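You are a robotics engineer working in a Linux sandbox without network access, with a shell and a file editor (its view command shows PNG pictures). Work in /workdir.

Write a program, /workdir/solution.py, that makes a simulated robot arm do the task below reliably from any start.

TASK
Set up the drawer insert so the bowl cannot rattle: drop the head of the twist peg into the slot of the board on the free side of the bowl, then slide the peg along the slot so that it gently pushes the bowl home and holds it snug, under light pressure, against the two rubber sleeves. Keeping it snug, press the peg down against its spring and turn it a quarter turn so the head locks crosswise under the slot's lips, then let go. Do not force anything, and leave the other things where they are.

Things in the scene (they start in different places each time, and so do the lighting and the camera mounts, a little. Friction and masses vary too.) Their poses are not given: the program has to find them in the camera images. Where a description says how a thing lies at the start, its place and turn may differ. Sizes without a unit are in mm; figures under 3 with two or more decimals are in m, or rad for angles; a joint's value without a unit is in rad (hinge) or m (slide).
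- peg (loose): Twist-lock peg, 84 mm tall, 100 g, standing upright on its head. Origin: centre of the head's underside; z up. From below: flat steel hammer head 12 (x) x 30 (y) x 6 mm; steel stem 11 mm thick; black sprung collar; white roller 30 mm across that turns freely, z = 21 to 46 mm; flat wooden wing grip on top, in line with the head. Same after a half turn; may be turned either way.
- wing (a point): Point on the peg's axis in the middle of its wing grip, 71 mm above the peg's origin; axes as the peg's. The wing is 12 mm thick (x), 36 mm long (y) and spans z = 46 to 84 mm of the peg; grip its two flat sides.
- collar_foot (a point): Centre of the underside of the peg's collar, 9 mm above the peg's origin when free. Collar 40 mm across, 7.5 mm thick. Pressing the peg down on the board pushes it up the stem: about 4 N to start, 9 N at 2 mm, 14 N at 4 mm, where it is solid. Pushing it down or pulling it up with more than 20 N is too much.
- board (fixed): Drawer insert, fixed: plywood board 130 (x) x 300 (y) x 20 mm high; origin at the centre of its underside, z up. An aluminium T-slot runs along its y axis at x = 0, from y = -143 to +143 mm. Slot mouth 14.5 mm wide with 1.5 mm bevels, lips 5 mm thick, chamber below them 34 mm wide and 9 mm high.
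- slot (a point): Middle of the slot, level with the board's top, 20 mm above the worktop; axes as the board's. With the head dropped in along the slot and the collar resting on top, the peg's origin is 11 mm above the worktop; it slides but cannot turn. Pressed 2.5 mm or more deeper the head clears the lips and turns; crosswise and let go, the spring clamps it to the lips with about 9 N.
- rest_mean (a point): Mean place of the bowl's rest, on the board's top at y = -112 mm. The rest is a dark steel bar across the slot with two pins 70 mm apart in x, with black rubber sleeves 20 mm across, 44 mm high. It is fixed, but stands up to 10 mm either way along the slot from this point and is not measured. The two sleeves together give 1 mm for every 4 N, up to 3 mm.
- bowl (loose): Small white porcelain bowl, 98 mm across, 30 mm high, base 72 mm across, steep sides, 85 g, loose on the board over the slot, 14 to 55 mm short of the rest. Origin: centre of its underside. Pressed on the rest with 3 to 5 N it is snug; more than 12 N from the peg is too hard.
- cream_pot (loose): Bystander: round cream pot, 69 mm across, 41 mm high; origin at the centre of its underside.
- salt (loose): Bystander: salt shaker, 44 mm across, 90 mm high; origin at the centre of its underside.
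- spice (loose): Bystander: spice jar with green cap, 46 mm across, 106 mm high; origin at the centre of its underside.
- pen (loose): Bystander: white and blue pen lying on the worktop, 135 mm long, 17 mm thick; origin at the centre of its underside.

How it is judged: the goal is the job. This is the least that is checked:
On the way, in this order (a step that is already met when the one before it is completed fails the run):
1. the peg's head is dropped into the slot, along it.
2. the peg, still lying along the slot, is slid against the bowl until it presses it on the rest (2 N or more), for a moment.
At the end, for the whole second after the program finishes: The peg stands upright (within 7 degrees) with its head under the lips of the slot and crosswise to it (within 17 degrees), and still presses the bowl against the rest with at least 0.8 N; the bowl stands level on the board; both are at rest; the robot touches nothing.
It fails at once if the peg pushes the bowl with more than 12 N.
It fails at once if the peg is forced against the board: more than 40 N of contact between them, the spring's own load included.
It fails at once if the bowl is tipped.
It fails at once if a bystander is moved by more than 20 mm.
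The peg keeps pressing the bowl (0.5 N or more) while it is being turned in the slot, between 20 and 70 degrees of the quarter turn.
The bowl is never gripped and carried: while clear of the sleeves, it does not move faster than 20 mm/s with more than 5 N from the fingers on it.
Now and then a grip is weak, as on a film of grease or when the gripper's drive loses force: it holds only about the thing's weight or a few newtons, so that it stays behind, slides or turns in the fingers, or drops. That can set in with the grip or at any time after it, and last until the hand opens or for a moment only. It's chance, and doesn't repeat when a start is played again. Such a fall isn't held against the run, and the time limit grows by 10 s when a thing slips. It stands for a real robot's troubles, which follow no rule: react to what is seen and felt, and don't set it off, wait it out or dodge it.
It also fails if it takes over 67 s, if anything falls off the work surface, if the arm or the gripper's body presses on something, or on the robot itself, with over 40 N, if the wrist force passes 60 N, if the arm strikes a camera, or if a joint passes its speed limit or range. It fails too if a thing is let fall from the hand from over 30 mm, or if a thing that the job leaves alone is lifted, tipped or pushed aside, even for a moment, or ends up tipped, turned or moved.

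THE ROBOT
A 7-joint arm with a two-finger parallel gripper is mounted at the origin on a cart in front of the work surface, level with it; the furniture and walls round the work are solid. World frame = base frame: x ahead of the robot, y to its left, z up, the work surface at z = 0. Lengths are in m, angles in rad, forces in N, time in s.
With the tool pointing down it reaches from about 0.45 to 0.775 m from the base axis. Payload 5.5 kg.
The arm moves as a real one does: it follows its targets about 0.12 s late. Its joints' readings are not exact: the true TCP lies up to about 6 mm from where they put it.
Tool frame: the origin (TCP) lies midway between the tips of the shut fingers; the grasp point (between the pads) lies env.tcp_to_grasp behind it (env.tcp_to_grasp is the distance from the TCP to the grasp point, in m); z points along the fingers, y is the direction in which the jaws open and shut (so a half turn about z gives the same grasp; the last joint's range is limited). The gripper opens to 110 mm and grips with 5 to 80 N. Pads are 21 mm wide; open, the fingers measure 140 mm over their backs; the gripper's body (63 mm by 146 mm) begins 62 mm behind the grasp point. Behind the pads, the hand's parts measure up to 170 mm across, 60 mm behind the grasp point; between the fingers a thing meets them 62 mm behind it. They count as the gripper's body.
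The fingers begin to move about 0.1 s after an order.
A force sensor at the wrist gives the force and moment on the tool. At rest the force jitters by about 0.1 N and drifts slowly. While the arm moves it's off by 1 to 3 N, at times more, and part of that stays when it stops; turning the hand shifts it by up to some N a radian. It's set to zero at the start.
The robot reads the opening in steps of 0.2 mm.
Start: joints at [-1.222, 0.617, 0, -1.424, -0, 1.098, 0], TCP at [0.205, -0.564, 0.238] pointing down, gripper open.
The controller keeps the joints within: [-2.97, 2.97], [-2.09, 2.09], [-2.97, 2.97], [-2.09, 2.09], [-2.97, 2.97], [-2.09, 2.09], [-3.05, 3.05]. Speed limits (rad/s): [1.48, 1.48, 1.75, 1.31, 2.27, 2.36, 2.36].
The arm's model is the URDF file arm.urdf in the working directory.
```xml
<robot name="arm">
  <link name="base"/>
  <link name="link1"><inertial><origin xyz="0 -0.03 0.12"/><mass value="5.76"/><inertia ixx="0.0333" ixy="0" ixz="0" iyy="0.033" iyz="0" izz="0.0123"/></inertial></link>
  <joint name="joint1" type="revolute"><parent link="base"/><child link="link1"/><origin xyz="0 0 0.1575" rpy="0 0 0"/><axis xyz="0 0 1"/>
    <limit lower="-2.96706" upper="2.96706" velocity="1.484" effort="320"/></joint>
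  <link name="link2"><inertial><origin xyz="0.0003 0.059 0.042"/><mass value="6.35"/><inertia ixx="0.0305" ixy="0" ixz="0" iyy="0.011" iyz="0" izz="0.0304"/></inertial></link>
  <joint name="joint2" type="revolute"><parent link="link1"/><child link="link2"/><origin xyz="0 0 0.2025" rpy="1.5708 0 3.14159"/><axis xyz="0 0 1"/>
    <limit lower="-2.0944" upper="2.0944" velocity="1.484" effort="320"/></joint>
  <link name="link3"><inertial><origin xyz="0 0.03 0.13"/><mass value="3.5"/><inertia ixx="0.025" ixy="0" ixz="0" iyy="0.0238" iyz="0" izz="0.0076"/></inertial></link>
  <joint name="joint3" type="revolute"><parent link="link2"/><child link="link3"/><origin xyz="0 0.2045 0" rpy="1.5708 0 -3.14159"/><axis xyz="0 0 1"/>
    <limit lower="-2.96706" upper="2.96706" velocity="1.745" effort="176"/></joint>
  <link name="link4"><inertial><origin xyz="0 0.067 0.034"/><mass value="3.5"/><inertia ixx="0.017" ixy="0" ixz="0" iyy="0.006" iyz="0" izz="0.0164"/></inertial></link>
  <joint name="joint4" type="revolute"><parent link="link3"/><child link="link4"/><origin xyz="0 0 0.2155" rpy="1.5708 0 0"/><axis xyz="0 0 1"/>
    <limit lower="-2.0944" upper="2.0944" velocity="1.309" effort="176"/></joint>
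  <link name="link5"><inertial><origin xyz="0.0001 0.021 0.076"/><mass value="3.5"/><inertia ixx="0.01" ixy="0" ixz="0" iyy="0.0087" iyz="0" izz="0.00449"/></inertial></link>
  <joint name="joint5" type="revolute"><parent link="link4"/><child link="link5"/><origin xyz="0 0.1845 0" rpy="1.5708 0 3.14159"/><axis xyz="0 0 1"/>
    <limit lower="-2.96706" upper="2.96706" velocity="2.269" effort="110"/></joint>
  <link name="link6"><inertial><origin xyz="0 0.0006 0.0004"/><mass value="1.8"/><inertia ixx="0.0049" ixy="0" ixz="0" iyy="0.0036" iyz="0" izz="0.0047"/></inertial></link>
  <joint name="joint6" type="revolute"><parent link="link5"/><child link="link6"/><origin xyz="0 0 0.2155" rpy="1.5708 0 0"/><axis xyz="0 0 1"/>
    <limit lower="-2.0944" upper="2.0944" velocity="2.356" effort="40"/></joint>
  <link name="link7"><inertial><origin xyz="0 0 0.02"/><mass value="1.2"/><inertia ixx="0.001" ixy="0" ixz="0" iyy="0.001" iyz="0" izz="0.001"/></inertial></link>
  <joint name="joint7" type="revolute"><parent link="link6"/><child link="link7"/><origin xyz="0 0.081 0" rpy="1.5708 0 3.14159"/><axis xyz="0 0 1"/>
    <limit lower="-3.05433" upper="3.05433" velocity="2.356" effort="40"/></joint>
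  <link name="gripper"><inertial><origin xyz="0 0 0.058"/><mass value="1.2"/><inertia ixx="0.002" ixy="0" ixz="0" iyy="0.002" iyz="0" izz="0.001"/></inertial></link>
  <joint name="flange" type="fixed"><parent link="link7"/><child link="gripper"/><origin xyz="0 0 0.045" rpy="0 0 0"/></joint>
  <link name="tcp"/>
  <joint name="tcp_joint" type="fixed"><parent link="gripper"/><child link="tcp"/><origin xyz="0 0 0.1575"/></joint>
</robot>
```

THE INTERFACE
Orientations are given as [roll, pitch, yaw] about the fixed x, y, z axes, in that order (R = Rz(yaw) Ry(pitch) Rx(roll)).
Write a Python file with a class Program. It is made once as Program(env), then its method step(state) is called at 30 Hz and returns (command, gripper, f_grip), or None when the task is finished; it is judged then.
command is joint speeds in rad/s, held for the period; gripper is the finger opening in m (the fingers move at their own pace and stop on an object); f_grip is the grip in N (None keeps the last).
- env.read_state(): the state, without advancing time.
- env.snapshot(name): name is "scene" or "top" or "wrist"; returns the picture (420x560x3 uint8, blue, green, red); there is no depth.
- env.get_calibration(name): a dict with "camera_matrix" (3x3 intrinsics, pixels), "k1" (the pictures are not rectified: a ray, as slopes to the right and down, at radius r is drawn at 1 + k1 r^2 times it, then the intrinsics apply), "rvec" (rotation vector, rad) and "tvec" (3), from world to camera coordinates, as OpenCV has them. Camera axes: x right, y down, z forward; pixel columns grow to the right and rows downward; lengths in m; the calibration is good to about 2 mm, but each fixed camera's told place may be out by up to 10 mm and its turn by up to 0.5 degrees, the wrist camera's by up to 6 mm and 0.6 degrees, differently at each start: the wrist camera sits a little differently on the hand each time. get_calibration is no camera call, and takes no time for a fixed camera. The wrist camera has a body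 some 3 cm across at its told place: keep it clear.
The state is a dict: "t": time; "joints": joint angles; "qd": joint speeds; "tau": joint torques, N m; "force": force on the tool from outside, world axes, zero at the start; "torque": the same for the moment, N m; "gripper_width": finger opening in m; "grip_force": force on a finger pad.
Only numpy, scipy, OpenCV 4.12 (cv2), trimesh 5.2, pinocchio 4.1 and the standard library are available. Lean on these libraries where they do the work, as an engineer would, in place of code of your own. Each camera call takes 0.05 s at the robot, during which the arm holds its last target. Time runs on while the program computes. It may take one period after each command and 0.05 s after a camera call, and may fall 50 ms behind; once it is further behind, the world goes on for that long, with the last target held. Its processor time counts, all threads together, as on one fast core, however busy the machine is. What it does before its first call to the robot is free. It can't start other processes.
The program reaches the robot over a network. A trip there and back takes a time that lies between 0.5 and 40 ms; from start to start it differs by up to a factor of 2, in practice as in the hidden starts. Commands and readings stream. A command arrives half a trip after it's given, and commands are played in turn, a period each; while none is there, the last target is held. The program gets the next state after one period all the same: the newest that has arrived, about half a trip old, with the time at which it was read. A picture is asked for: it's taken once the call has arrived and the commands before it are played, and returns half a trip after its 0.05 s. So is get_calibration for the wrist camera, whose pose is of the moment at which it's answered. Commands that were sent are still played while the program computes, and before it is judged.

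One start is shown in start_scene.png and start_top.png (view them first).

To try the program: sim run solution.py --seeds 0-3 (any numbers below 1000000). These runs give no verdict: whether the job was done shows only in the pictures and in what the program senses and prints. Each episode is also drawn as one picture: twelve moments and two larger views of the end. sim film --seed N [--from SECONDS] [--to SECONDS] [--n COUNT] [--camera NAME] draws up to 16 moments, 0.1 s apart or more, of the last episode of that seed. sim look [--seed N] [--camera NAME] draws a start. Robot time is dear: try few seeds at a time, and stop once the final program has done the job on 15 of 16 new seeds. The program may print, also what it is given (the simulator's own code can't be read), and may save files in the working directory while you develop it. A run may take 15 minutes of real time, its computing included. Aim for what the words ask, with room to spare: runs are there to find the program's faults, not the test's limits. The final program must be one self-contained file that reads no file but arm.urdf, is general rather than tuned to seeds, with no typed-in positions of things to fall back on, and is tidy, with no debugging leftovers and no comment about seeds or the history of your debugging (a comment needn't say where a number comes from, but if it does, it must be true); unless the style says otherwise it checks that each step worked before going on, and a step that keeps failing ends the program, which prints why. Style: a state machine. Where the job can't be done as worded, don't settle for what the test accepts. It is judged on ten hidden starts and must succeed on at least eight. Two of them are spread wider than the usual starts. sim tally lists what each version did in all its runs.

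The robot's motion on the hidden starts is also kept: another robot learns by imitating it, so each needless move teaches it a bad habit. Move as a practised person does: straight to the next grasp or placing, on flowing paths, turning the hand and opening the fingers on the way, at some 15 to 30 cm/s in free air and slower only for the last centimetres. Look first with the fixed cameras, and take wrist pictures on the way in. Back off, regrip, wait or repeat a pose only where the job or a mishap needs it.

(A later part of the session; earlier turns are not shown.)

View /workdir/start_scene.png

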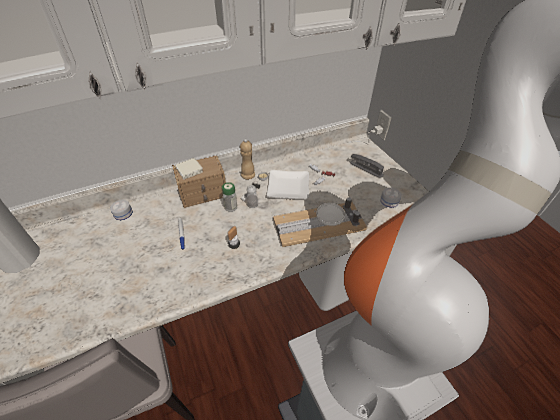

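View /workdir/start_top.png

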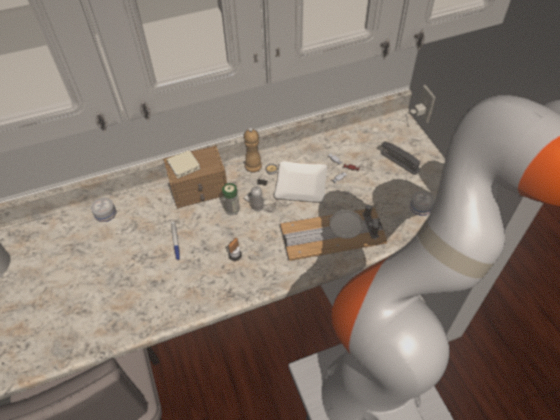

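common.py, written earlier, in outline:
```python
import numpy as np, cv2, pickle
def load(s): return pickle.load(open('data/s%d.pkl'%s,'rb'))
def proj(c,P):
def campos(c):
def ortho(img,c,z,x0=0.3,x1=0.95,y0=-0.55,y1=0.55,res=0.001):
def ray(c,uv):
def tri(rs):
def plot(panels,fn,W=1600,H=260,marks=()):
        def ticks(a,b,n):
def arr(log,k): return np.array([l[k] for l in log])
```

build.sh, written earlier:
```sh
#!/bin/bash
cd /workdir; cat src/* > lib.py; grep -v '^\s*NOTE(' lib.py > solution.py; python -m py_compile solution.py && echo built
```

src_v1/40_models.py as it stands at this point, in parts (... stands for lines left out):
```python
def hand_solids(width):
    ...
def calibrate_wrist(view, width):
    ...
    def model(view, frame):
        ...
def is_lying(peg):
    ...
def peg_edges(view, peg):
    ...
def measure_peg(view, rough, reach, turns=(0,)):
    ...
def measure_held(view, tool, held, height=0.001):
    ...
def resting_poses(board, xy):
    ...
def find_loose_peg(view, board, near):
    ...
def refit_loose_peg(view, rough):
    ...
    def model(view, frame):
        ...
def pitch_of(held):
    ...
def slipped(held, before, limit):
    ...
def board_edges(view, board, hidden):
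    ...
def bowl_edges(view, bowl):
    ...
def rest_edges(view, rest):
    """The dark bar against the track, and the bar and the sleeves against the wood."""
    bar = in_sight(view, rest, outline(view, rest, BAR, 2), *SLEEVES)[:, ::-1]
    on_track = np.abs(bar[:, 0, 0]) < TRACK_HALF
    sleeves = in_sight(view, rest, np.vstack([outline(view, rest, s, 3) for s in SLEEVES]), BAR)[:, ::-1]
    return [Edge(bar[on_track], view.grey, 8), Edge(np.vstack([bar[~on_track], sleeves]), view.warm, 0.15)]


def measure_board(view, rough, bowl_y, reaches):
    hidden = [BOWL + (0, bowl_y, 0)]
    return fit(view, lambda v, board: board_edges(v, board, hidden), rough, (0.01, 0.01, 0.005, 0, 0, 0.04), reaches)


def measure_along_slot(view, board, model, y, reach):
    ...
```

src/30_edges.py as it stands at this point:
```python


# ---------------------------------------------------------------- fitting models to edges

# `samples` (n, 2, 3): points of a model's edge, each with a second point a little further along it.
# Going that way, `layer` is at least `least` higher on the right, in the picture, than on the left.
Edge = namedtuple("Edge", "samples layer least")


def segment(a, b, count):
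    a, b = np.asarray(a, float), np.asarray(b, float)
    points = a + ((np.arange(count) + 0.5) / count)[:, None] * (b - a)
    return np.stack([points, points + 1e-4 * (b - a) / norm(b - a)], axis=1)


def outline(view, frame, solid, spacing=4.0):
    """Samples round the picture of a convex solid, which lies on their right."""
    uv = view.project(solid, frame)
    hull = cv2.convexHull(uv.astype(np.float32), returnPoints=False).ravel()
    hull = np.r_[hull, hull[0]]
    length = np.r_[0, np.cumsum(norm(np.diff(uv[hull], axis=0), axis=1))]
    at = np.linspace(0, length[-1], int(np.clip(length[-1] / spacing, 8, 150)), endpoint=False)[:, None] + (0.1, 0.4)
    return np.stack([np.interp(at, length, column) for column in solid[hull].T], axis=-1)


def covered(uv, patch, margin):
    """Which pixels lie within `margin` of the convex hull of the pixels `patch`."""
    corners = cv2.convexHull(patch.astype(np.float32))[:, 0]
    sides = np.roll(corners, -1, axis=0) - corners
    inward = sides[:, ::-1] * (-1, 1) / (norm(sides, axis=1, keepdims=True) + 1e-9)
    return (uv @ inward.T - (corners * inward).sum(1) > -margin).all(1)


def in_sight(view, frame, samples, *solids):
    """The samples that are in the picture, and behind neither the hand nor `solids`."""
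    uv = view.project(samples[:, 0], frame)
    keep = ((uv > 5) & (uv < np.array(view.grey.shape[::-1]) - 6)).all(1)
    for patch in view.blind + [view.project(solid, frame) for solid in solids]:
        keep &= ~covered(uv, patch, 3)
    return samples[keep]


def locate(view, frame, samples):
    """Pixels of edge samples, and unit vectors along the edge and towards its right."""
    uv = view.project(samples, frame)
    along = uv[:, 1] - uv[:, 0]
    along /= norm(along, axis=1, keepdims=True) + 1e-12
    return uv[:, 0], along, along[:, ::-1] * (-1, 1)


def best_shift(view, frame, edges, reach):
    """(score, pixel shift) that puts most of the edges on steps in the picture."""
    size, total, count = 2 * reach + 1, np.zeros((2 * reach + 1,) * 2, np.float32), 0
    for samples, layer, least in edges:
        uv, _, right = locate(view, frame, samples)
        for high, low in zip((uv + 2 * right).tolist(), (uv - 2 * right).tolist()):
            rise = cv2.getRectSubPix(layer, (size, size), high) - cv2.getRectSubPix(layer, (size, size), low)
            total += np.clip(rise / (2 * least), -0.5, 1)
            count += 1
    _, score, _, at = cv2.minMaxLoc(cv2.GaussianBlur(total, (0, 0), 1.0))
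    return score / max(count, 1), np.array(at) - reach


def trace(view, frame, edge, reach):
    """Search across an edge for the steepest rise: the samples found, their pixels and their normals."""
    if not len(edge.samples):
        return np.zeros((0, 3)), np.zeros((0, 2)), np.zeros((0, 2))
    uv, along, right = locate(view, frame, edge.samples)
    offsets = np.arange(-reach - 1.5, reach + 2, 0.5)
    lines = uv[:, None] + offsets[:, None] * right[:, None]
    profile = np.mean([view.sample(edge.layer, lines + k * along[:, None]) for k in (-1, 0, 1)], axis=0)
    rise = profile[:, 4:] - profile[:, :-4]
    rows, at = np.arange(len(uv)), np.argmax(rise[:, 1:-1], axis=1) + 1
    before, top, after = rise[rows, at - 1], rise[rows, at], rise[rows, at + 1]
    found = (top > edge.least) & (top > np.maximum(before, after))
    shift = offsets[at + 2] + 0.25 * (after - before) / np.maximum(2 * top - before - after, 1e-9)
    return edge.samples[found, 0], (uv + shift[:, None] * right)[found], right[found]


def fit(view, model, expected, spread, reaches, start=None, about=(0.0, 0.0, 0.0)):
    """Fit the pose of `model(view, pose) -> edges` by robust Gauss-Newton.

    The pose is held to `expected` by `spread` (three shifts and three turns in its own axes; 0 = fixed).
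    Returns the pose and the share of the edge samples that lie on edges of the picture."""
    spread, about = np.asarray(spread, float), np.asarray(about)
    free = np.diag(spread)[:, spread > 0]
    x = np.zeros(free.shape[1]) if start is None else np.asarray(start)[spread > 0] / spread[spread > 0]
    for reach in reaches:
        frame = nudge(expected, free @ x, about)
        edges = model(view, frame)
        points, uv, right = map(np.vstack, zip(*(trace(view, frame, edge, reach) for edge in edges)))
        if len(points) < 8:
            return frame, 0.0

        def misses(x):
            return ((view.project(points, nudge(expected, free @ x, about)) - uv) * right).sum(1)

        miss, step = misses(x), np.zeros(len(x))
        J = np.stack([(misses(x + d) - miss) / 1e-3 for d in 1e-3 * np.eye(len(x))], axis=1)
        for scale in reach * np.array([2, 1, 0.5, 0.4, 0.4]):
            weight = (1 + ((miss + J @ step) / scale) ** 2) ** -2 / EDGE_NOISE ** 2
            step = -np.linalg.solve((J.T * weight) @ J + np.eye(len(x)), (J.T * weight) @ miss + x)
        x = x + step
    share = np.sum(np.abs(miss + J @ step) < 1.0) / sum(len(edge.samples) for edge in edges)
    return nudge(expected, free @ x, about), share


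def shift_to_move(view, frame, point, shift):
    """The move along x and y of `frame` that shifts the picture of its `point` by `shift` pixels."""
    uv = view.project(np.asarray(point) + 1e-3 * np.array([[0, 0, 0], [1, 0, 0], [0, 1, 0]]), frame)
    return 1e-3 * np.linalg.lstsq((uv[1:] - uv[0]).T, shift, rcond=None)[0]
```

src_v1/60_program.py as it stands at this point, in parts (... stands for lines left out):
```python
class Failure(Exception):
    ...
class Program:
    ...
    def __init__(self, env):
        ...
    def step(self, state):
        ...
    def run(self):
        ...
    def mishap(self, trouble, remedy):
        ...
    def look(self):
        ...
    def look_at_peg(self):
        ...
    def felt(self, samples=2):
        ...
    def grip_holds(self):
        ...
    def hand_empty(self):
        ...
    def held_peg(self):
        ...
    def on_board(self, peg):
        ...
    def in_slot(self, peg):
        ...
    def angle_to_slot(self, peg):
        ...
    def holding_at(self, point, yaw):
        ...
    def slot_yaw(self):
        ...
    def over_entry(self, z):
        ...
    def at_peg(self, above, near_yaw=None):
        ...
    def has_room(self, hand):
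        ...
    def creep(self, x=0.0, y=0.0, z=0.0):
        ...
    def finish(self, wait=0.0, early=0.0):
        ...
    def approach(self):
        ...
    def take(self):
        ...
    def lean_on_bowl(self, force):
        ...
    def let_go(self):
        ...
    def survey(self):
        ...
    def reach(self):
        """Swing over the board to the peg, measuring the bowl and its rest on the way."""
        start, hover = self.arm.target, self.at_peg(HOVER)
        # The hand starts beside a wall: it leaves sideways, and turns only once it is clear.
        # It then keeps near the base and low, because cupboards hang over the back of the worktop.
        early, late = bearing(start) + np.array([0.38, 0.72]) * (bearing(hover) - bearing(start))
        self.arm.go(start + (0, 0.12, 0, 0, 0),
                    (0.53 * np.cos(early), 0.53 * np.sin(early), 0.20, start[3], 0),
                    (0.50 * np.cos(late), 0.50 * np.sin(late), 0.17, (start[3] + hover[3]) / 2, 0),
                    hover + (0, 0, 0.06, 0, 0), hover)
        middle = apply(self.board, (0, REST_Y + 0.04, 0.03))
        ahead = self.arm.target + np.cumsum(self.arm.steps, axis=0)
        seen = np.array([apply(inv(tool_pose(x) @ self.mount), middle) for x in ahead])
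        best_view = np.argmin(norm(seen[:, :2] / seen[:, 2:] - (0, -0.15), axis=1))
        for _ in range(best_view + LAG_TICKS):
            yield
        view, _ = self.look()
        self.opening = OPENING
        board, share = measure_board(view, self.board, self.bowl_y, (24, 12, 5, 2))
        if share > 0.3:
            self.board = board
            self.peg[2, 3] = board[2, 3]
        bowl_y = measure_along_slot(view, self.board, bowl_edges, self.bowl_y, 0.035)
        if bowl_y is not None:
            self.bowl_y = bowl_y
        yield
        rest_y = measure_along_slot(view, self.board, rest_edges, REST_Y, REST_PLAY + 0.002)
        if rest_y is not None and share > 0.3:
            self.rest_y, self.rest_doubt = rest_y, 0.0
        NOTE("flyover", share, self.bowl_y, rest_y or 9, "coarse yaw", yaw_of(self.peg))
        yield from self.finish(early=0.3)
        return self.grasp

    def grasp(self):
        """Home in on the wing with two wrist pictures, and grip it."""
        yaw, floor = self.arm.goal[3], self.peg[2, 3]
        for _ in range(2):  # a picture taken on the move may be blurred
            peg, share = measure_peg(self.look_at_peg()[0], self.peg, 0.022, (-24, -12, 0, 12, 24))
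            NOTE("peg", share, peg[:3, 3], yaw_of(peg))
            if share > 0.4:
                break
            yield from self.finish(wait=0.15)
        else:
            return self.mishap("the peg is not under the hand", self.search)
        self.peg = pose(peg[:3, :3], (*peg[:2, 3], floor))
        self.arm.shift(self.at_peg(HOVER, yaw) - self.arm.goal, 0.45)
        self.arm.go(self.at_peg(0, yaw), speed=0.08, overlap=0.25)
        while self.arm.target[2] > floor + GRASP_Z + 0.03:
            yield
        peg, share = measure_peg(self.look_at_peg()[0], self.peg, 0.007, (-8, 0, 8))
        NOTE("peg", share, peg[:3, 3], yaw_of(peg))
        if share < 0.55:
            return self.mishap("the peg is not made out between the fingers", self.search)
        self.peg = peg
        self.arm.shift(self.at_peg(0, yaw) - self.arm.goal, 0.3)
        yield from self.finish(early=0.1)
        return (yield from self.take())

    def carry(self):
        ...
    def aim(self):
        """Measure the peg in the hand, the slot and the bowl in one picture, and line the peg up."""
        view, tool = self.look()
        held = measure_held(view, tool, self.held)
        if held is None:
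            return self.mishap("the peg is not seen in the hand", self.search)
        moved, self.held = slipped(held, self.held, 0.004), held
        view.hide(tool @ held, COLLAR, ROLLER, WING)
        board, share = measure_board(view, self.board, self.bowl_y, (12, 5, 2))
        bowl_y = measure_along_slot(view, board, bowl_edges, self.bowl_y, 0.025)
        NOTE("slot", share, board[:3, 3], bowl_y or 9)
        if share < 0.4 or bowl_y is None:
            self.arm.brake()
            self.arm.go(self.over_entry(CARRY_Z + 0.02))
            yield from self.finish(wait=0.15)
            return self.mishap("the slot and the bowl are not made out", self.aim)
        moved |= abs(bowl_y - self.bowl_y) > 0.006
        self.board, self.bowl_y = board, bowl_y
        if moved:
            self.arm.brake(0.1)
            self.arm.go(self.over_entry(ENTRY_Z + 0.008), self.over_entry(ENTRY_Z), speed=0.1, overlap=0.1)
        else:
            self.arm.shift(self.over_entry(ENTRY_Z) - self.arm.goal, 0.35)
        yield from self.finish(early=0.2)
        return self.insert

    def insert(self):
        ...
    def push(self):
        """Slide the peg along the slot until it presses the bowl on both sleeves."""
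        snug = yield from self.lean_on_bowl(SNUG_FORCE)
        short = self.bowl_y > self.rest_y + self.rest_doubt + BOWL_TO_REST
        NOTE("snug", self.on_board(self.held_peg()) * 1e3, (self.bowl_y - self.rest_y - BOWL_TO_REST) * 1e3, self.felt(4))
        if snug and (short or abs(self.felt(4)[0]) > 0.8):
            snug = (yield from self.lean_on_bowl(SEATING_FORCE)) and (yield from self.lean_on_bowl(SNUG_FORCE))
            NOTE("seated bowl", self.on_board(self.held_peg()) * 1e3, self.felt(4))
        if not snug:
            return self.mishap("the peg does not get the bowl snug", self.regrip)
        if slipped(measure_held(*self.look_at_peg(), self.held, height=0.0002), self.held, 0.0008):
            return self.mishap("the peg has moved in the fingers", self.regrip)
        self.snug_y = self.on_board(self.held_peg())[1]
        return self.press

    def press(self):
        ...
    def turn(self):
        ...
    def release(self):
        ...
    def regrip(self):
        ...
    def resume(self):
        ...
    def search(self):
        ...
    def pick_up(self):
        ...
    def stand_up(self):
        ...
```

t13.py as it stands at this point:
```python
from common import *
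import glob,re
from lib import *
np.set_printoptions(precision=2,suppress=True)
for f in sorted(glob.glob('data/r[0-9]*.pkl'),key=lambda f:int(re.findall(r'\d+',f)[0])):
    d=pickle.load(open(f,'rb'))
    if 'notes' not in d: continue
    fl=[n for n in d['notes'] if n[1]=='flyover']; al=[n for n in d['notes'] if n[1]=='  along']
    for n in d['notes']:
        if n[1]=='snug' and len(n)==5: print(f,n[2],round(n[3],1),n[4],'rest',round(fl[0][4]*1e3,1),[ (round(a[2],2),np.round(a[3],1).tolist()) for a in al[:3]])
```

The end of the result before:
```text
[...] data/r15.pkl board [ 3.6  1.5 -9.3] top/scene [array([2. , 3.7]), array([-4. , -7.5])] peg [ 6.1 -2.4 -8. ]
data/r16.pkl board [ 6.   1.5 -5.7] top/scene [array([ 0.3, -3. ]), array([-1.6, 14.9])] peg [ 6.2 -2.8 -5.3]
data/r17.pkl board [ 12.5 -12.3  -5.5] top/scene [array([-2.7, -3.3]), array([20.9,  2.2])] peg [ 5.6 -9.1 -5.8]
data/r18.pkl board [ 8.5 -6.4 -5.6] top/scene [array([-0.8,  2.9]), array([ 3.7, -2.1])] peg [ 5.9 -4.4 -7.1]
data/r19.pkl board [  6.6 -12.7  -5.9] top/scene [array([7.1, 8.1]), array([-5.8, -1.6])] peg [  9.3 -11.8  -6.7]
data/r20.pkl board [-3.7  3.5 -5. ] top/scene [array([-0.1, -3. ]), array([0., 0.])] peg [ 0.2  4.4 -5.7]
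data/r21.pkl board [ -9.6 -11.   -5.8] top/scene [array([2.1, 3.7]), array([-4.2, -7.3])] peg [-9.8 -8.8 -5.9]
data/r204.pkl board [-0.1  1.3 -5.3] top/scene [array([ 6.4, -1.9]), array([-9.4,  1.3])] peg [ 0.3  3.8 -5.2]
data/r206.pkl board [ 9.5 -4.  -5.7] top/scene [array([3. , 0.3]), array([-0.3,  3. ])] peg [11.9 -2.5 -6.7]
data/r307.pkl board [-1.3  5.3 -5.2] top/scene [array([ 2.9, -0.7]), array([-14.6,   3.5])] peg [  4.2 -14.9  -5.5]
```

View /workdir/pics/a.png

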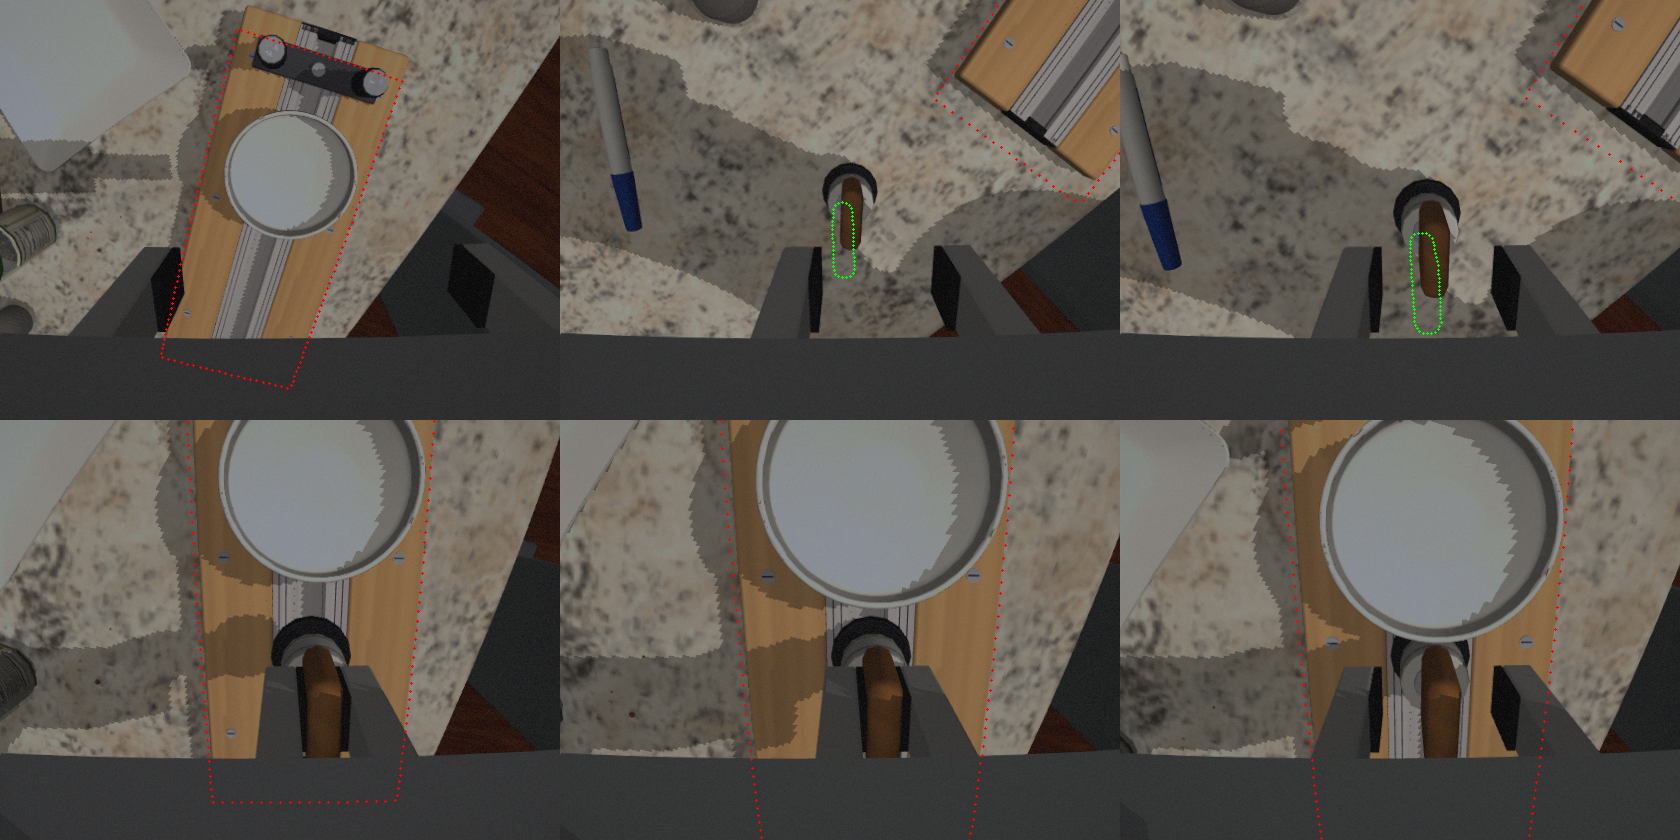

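```bash
cd /workdir && cp -r src src_v2 && python - <<'E'
def sub(f,a,b):
    s=open(f).read(); assert s.count(a)==1,(f,a,s.count(a)); open(f,'w').write(s.replace(a,b))
f='src/40_models.py'
s=open(f).read(); a=s.index('def measure_board')
s=s[:a]+'''def place_board(view, rough):
    """Shift the board by up to 45 mm, so that its bare wood lies on wood and the ground around it does not."""
    x, y = np.meshgrid(CELL * np.arange(-42, 43), CELL * np.arange(-70, 71))
    points = np.dstack([x, y, np.full(x.shape, BOARD_TOP)])
    uv = view.project(points, rough)
    seen = visible(view, uv.reshape(-1, 2), view.blind).reshape(x.shape)
    wood = (np.clip(view.sample(view.warm, uv), 0, 0.4) - 0.2) * seen
    inside = (np.abs(x) < BOARD_HALF[0]) & (np.abs(y) < BOARD_HALF[1])
    cluttered = inside & (np.abs(x) < 0.052) & (y < 0.03)  # by the bowl and the rest
    template = np.where(inside & (np.abs(x) > TRACK_HALF), 1, -1) * ~cluttered
    match = cv2.matchTemplate(np.float32(wood), np.float32(template[15:-15, 15:-15]), cv2.TM_CCORR)
    return rough @ pose(p=(*(CELL * (np.array(cv2.minMaxLoc(match)[3]) - 15)), 0))


def measure_board(view, rough, bowl_y):
    """Pose of the board near `rough`, and the share of its edges that were found."""
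    hidden = [BOWL + (0, bowl_y, 0)]
    spread = (0.01, 0.01, 0.005, 0, 0, 0.04)
    return fit(view, lambda v, board: board_edges(v, board, hidden), rough, spread, (12, 5, 2))


def measure_along_slot(view, board, model, y, reach):
    """Place along the slot of a thing that is within `reach` of y, and the share of its edges that were found."""
    rough = board @ pose(p=(0, y, 0))
    _, shift = best_shift(view, rough, model(view, rough), view.span(reach, rough[:3, 3]))
    start = np.r_[shift_to_move(view, rough, (0, 0, 0.035), shift), np.zeros(4)]
    found, share = fit(view, model, rough, (0.01, 0.03, 0, 0, 0, 0), (6, 3, 2), start)
    NOTE("  along", share, (inv(board) @ found)[:2, 3]*1e3)
    return (inv(board) @ found)[1, 3], share


def find_bowl(view, board, near):
    """The bowl's place along the slot, looked for at `near` first; None if it is not seen."""
    best = (None, 0.35)
    for y in (near, near - 0.03, near + 0.03):
        best = max(best, measure_along_slot(view, board, bowl_edges, y, 0.025), key=lambda f: f[1])
        if best[1] > 0.55:
            break
    return best[0]
'''
open(f,'w').write(s)
sub('src/30_edges.py','''def in_sight(view, frame, samples, *solids):
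    """The samples that are in the picture, and behind neither the hand nor `solids`."""
    uv = view.project(samples[:, 0], frame)
    keep = ((uv > 5) & (uv < np.array(view.grey.shape[::-1]) - 6)).all(1)
    for patch in view.blind + [view.project(solid, frame) for solid in solids]:
        keep &= ~covered(uv, patch, 3)
    return samples[keep]
''','''def visible(view, uv, patches):
    """Which pixels are in the picture and clear of the patches."""
    keep = ((uv > 5) & (uv < np.array(view.grey.shape[::-1]) - 6)).all(1)
    for patch in patches:
        keep &= ~covered(uv, patch, 3)
    return keep


def in_sight(view, frame, samples, *solids):
    """The samples that are in the picture, and behind neither the hand nor `solids`."""
    patches = view.blind + [view.project(solid, frame) for solid in solids]
    return samples[visible(view, view.project(samples[:, 0], frame), patches)]
''')
f='src/60_program.py'
s=open(f).read(); a=s.index('        board, share = measure_board(view, self.board, self.bowl_y, (24'); b=s.index('        yield from self.finish(early=0.3)\n        return self.grasp')
s=s[:a]+'''        board, share = measure_board(view, place_board(view, self.board), self.bowl_y)
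        NOTE("flyover", share, board[:3, 3] - self.board[:3, 3])
        if share > 0.3:
            error = board[:3, 3] - self.board[:3, 3]  # of the fixed cameras: much the same at the peg
            self.board, self.peg, self.home = board, pose(p=error) @ self.peg, self.home + error[:2]
            self.arm.shift((*error, 0, 0), len(self.arm.steps) * DT)
            yield
            self.bowl_y = find_bowl(view, board, self.bowl_y) or self.bowl_y
            yield
            rest_y, share = measure_along_slot(view, board, rest_edges, REST_Y, REST_PLAY + 0.002)
            if share > 0.25:
                self.rest_y, self.rest_doubt = rest_y, 0.0
'''+s[b:]
open(f,'w').write(s)
sub(f,'''        board, share = measure_board(view, self.board, self.bowl_y, (12, 5, 2))
        bowl_y = measure_along_slot(view, board, bowl_edges, self.bowl_y, 0.025)
''','''        board, share = measure_board(view, self.board, self.bowl_y)
        bowl_y = find_bowl(view, board, self.bowl_y)
''')
sub(f,'''        if not snug:
            return self.mishap("the peg does not get the bowl snug", self.regrip)
        if slipped(measure_held(*self.look_at_peg(), self.held, height=0.0002), self.held, 0.0008):
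            return self.mishap("the peg has moved in the fingers", self.regrip)
''','''        if not self.grip_holds():
            return self.mishap("the grip has given way", self.regrip)
        if slipped(measure_held(*self.look_at_peg(), self.held, height=0.0002), self.held, 0.0008):
            return self.mishap("the peg has moved in the fingers", self.regrip)
        if not snug:
            self.rest_doubt += REST_PLAY
            return self.mishap("the rest is not felt where it should be", self.push)
''')
sub(f,'self.peg, 0.022, (-24','self.peg, 0.026, (-24')
E
./build.sh; cat > t19.py <<'E'
from common import *
import lib
from lib import *
import glob,re,time
lib.NOTE=lambda *a:None
np.set_printoptions(precision=1,suppress=True,linewidth=200)
rng=np.random.default_rng(0); tt=[]
for f in sorted(glob.glob('data/r[0-9]*.pkl'),key=lambda f:int(re.findall(r'\d+',f)[0])):
    r=pickle.load(open(f,'rb'))
    if 'notes' not in r or 'raw' not in r: continue
    vs=[View(im,c,calibration_pose(c)) for n,im,st,c in r['raw'][:2]]; b=find_board(vs)
    q=r['pics'][0]; v=View(q['im'],r['lens'],q['tool']@r['mount']); v.hide(q['tool'],*hand_solids(q['st']['gripper_width']))
    y0=REST_Y+BOWL_TO_REST+.035
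    t=[time.process_time()]; pb=place_board(v,b); t.append(time.process_time()); B,sh=measure_board(v,pb,y0); t.append(time.process_time()); by=find_bowl(v,B,y0); t.append(time.process_time()); ry,rs=measure_along_slot(v,B,rest_edges,REST_Y,.012); t.append(time.process_time()); tt.append(np.diff(t))
    errs=[];res=[]
    for k in range(24):
        a=k*np.pi/12; R=B@pose(rot_z(rng.uniform(-.035,.035)),(.035*np.cos(a),.035*np.sin(a),0)); R[2,3]=0
        B2,s2=measure_board(v,place_board(v,R),y0); errs.append(np.abs(apply(inv(B),B2[:3,3]))*1e3)
        b2=find_bowl(v,B2,y0); r2,rs2=measure_along_slot(v,B2,rest_edges,REST_Y,.012); res.append((s2,rs2,abs((b2 or 1)-by)*1e3,abs(r2-ry)*1e3))
    res=np.array(res)
    print(f[5:],'place err',apply(inv(B),pb[:3,3])[:2]*1e3,'vs old',apply(inv(r['board']),B[:3,3])*1e3,round(sh,2),round(by*1e3,1),round(ry*1e3,1),round(rs,2),'| worst',np.max(errs,0),np.round(res[:,:2].min(0)*100),res[:,2:].max(0))
print(np.mean(tt,0)*1e3,np.max(tt,0)*1e3)
E
python t19.py
```

```text
built
r0.pkl place err [-0.9 -2.4] vs old [ 1.   2.8 -0.4] 0.56 -20.7 -104.7 0.57 | worst [0. 0. 0.] [56. 57.] [0. 0.]
r1.pkl place err [ 0.7 -2.3] vs old [ 1. -0. -0.] 0.58 -39.3 -112.8 0.52 | worst [0. 0. 0.] [58. 52.] [0. 0.]
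r2.pkl place err [ 1.3 -1.1] vs old [0.8 1.7 0. ] 0.65 -26.5 -107.3 0.59 | worst [0. 0. 0.] [65. 59.] [0. 0.]
r3.pkl place err [-0.4  0. ] vs old [ 1.3 -0.  -0.2] 0.57 -37.6 -112.7 0.56 | worst [0. 0. 0.] [57. 56.] [0. 0.]
r4.pkl place err [  1.5 -16.4] vs old [ 0.4 -3.4 -0.1] 0.5 -25.6 -110.3 0.55 | worst [ 0.  16.5  0.1] [50. 55.] [16.5 16.5]
r5.pkl place err [-0.8 -0. ] vs old [  1.2 -25.   -0.3] 0.39 5.8 -114.0 0.23 | worst [0.  4.5 0.1] [39. 23.] [4.5 4.5]
r6.pkl place err [-0.8 -4.5] vs old [ 0.7  2.4 -0.1] 0.52 -37.2 -108.4 0.54 | worst [0. 0. 0.] [52. 54.] [0. 0.]
r7.pkl place err [ 0.9 -4.5] vs old [0.4 0.4 0.1] 0.55 -30.9 -105.8 0.58 | worst [0. 0. 0.] [55. 58.] [0. 0.]
r8.pkl place err [  1.  -14.9] vs old [ 2.5  3.5 -0.9] 0.58 -30.4 -115.0 0.6 | worst [ 0.  35.2  0.1] [45. 11.] [35.2  6.5]
r9.pkl place err [-0.  0.] vs old [  1.4 -10.7  -0.7] 0.45 -18.2 -107.3 0.0 | worst [ 0.  12.5  0.1] [45.  0.] [12.4 16.7]
r10.pkl place err [ 0.6 -3.1] vs old [-0. -0.  0.] 0.6 -20.5 -118.5 0.52 | worst [0. 0. 0.] [60. 52.] [0. 0.]
r11.pkl place err [ 3.6 -4.3] vs old [-0.7  2.6 -0.9] 0.51 -28.6 -104.2 0.59 | worst [0.  0.1 0. ] [51. 57.] [0.1 0.1]
r12.pkl place err [ 1.5 -0.7] vs old [ 0.7  0.1 -0.3] 0.56 -22.5 -116.7 0.61 | worst [0. 0. 0.] [56. 61.] [0. 0.]
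r13.pkl place err [ 1.1 -3.8] vs old [ 1.2  0.4 -0.5] 0.52 -19.4 -104.2 0.52 | worst [0. 0. 0.] [52. 52.] [0. 0.]
r14.pkl place err [-0.7 -2.3] vs old [ 1.3 -0.2  0. ] 0.57 -28.2 -110.5 0.61 | worst [0. 0. 0.] [57. 60.] [0. 0.]
r15.pkl place err [ 2.3 -4.5] vs old [-0. -0. -0.] 0.49 -24.7 -122.6 0.34 | worst [0.  0.1 0. ] [48. 33.] [0.1 0.1]
r16.pkl place err [-0.6 -1.6] vs old [0.6 0.1 0. ] 0.52 -22.9 -122.9 0.52 | worst [0. 0. 0.] [52. 51.] [0. 0.]
r17.pkl place err [-1.7 -2.7] vs old [ 1.2 -0.  -0.2] 0.61 -39.7 -113.9 0.65 | worst [0. 0. 0.] [61. 65.] [0. 0.]
r18.pkl place err [ 5.3 -2.3] vs old [-1.8  2.7 -2.9] 0.57 -38.9 -111.5 0.65 | worst [0. 0. 0.] [57. 64.] [0. 0.]
r19.pkl place err [ 1.3 -9.3] vs old [ 1.   7.  -0.8] 0.51 -26.6 -108.8 0.52 | worst [0. 0. 0.] [50. 52.] [0.1 0. ]
r20.pkl place err [  0.2 -12.5] vs old [ 0.9 -0.  -0.2] 0.52 -31.3 -121.8 0.58 | worst [0. 0. 0.] [51. 58.] [0. 0.]
r21.pkl place err [ 0.2 -3.5] vs old [ 0.5  2.5 -0.3] 0.62 -26.0 -101.5 0.53 | worst [0. 0. 0.] [62. 53.] [0. 0.]
r204.pkl place err [-0.3 -4.9] vs old [0.3 0.5 0. ] 0.58 -24.1 -117.4 0.62 | worst [0. 0. 0.] [58. 62.] [0. 0.]
r206.pkl place err [ 0.9 -5. ] vs old [ 1.6 -0.  -1.4] 0.58 -24.1 -120.7 0.57 | worst [0. 0. 0.] [58. 57.] [0. 0.]
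r307.pkl place err [  0.6 -16.7] vs old [  0.9 -24.7  -0.4] 0.54 -39.1 -119.0 0.64 | worst [ 0.  19.1  0. ] [44. 63.] [19.1 19.1]
[2.6 4.5 4.3 5.7] [ 3.   5.2 10.2  6. ]
```

```bash
cd /workdir && cat > t20.py <<'E'
from common import *
import lib
from lib import *
ims=[]
for s in (4,5,8,9,19,20,307,18):
    r=pickle.load(open('data/r%d.pkl'%s,'rb'))
    vs=[View(im,c,calibration_pose(c)) for n,im,st,c in r['raw'][:2]]; b=find_board(vs)
    q=r['pics'][0]; v=View(q['im'],r['lens'],q['tool']@r['mount']); v.hide(q['tool'],*hand_solids(q['st']['gripper_width']))
    pb=place_board(v,b); im=q['im'].copy(); w=cv2.cvtColor(np.uint8(np.clip(v.warm,0,.8)*318),cv2.COLOR_GRAY2BGR)
    for T,c in((pb,(0,0,255)),(r['board'],(0,255,0))):
        for u in v.project(outline(v,T,BOARD)[:,0],T): cv2.circle(im,tuple(np.round(u).astype(int).tolist()),1,c,-1)
    ims.append(np.hstack([im,w]))
cv2.imwrite('pics/a.png',np.vstack([np.hstack(ims[i:i+2]) for i in range(0,8,2)]))
E
python t20.py
```

View /workdir/pics/a.png

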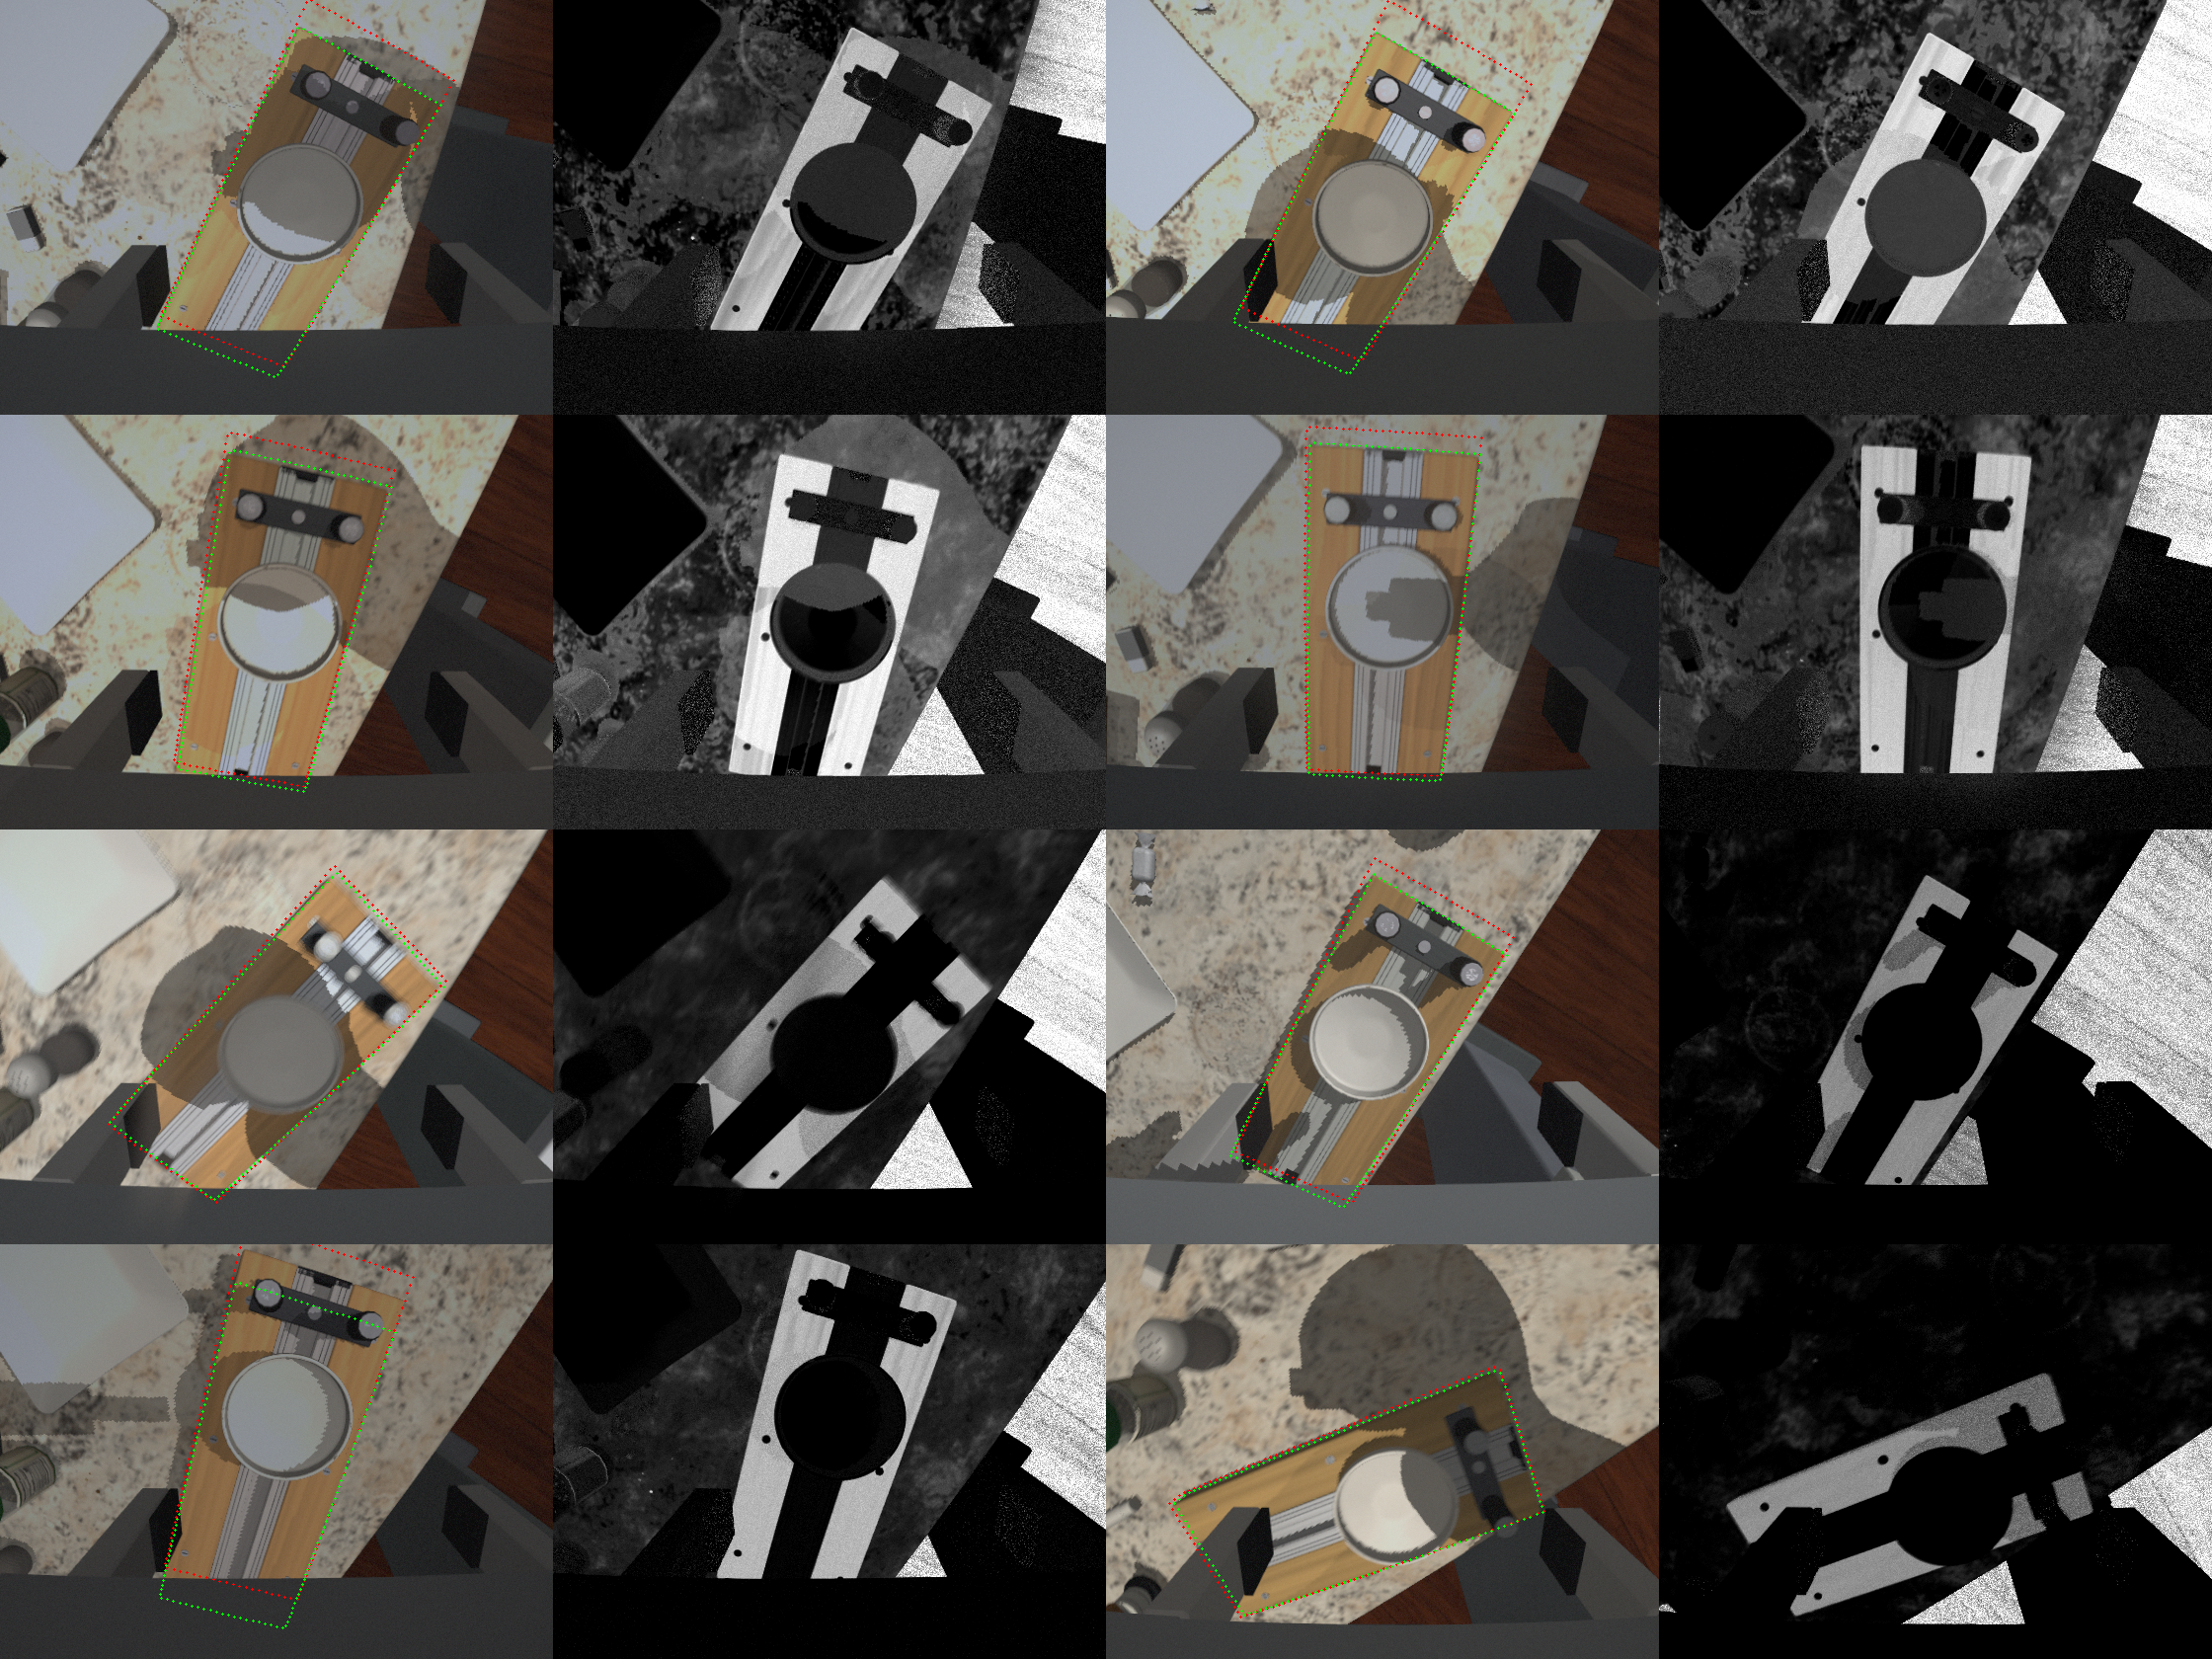

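```bash
cd /workdir && python - <<'E'
f='src/40_models.py'
s=open(f).read(); a=s.index('def place_board'); b=s.index('def measure_board')
s=s[:a]+'''def place_board(view, rough):
    """Shift the board by up to 45 mm, so that wood lies along its sides, and none on its track or around it."""
    margin = 15  # cells
    x, y = np.abs(np.meshgrid(CELL * np.arange(-42, 43), CELL * np.arange(-70, 71)))
    uv = view.project(GRID_ABOUT, rough)
    return rough
'''[:0]+'''def place_board(view, rough):
    """Shift the board by up to 45 mm, so that wood lies along its sides, and none on its track or around it."""
    play = 15  # cells
    x, y = np.meshgrid(CELL * np.arange(-42, 43), CELL * np.arange(-70, 71))
    uv = view.project(np.dstack([x, y, np.full(x.shape, BOARD_TOP)]), rough)
    seen = visible(view, uv.reshape(-1, 2), view.blind).reshape(x.shape)
    warm = view.sample(view.warm, uv) * seen
    strips = (np.abs(x) > TRACK_HALF) & (np.abs(x) < BOARD_HALF[0]) & (np.abs(y) < BOARD_HALF[1])
    wood = (np.clip(warm / max(np.percentile(warm[strips], 88), 0.2), 0, 1) - 0.55) * seen
    template = np.where(strips, np.abs(x) > 0.05, -1)  # the bowl and the rest hide the strips' inner parts
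    match = cv2.matchTemplate(np.float32(wood), np.float32(template[play:-play, play:-play]), cv2.TM_CCORR)
    return rough @ pose(p=(*(CELL * (np.array(cv2.minMaxLoc(match)[3]) - play)), 0))


'''+s[b:]
open(f,'w').write(s)
E
./build.sh; python t19.py
```

```text
built
r0.pkl place err [ 2.1 -2.4] vs old [ 1.   2.7 -0.4] 0.56 -20.7 -104.7 0.57 | worst [0. 0. 0.] [56. 57.] [0. 0.]
r1.pkl place err [ 0.7 -2.3] vs old [ 1. -0. -0.] 0.58 -39.3 -112.8 0.52 | worst [0. 0. 0.] [58. 52.] [0. 0.]
r2.pkl place err [ 1.3 -1.1] vs old [0.8 1.7 0. ] 0.65 -26.5 -107.3 0.59 | worst [0. 0. 0.] [65. 59.] [0. 0.]
r3.pkl place err [-0.4  0. ] vs old [ 1.3 -0.  -0.2] 0.57 -37.6 -112.7 0.56 | worst [0. 0. 0.] [57. 56.] [0. 0.]
r4.pkl place err [  1.5 -16.8] vs old [ 0.4 -0.  -0.1] 0.59 -29.0 -113.7 0.55 | worst [ 0.  22.1  0.1] [45. 21.] [22.1 11.1]
r5.pkl place err [-0.8 -0. ] vs old [  1.2 -22.   -0.3] 0.4 2.8 -117.0 0.23 | worst [ 0.  22.   0.1] [39. 23.] [22.  21.5]
r6.pkl place err [-0.8 -1.5] vs old [ 0.7  2.4 -0.1] 0.52 -37.3 -108.4 0.54 | worst [0. 0. 0.] [52. 54.] [0. 0.]
r7.pkl place err [ 0.9 -4.5] vs old [0.4 0.4 0.1] 0.55 -30.9 -105.8 0.58 | worst [0. 0. 0.] [55. 58.] [0. 0.]
r8.pkl place err [ 1.  -8.9] vs old [ 2.5  3.4 -0.9] 0.58 -30.4 -115.0 0.6 | worst [0. 0. 0.] [57. 60.] [0. 0.]
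r9.pkl place err [-0.1 -3.5] vs old [ 1.4  1.8 -0.7] 0.57 -30.6 -104.0 0.63 | worst [0.  8.6 0. ] [48.  0.] [8.5 7.2]
r10.pkl place err [ 0.6 -3.1] vs old [-0. -0.  0.] 0.6 -20.5 -118.5 0.52 | worst [0. 0. 0.] [60. 52.] [0. 0.]
r11.pkl place err [ 0.6 -4.3] vs old [-0.7  2.6 -0.9] 0.52 -28.7 -104.3 0.58 | worst [0.  0.1 0. ] [51. 56.] [0.1 0.1]
r12.pkl place err [ 1.5 -0.7] vs old [ 0.7  0.1 -0.3] 0.56 -22.5 -116.7 0.61 | worst [0. 0. 0.] [56. 61.] [0. 0.]
r13.pkl place err [ 1.1 -0.8] vs old [ 1.2  0.4 -0.4] 0.52 -19.4 -104.2 0.52 | worst [0. 0. 0.] [52. 52.] [0. 0.]
r14.pkl place err [-0.8  0.7] vs old [ 1.3 -0.1  0. ] 0.57 -28.2 -110.5 0.6 | worst [0. 0. 0.] [57. 60.] [0. 0.]
r15.pkl place err [ 2.3 -4.5] vs old [-0. -0. -0.] 0.49 -24.7 -122.6 0.34 | worst [0.  0.1 0. ] [48. 33.] [0.1 0.1]
r16.pkl place err [-0.6 -1.6] vs old [0.6 0.1 0. ] 0.52 -22.9 -122.9 0.52 | worst [ 0.  40.4  0. ] [49. 12.] [40.4  3.1]
r17.pkl place err [ 1.3 -2.7] vs old [ 1.2 -0.  -0.2] 0.61 -39.7 -113.9 0.65 | worst [0. 0. 0.] [61. 65.] [0. 0.]
r18.pkl place err [ 5.3 -2.3] vs old [-1.8  2.7 -2.9] 0.57 -38.9 -111.5 0.65 | worst [0. 0. 0.] [57. 64.] [0. 0.]
r19.pkl place err [ 1.3 -9.3] vs old [ 1.   7.  -0.8] 0.51 -26.6 -108.8 0.52 | worst [0. 0. 0.] [50. 52.] [0.1 0. ]
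r20.pkl place err [  0.2 -15.5] vs old [ 0.9 -0.  -0.2] 0.52 -31.3 -121.8 0.58 | worst [0. 0. 0.] [51. 58.] [0. 0.]
r21.pkl place err [ 0.2 -0.5] vs old [ 0.5  2.5 -0.3] 0.62 -26.0 -101.5 0.53 | worst [0. 0. 0.] [62. 53.] [0. 0.]
r204.pkl place err [-0.3 -1.9] vs old [0.3 0.5 0. ] 0.58 -24.1 -117.4 0.62 | worst [0. 0. 0.] [58. 62.] [0. 0.]
r206.pkl place err [ 0.9 -5. ] vs old [ 1.6 -0.  -1.4] 0.58 -24.1 -120.7 0.57 | worst [0. 0. 0.] [58. 57.] [0. 0.]
r307.pkl place err [ 0.5 -1.7] vs old [  0.9 -24.7  -0.4] 0.54 -39.1 -119.0 0.64 | worst [ 0. 10.  0.] [46. 63.] [10.1 10. ]
[2.8 4.6 4.3 5.8] [ 3.3  5.2 10.1  6.2]
```

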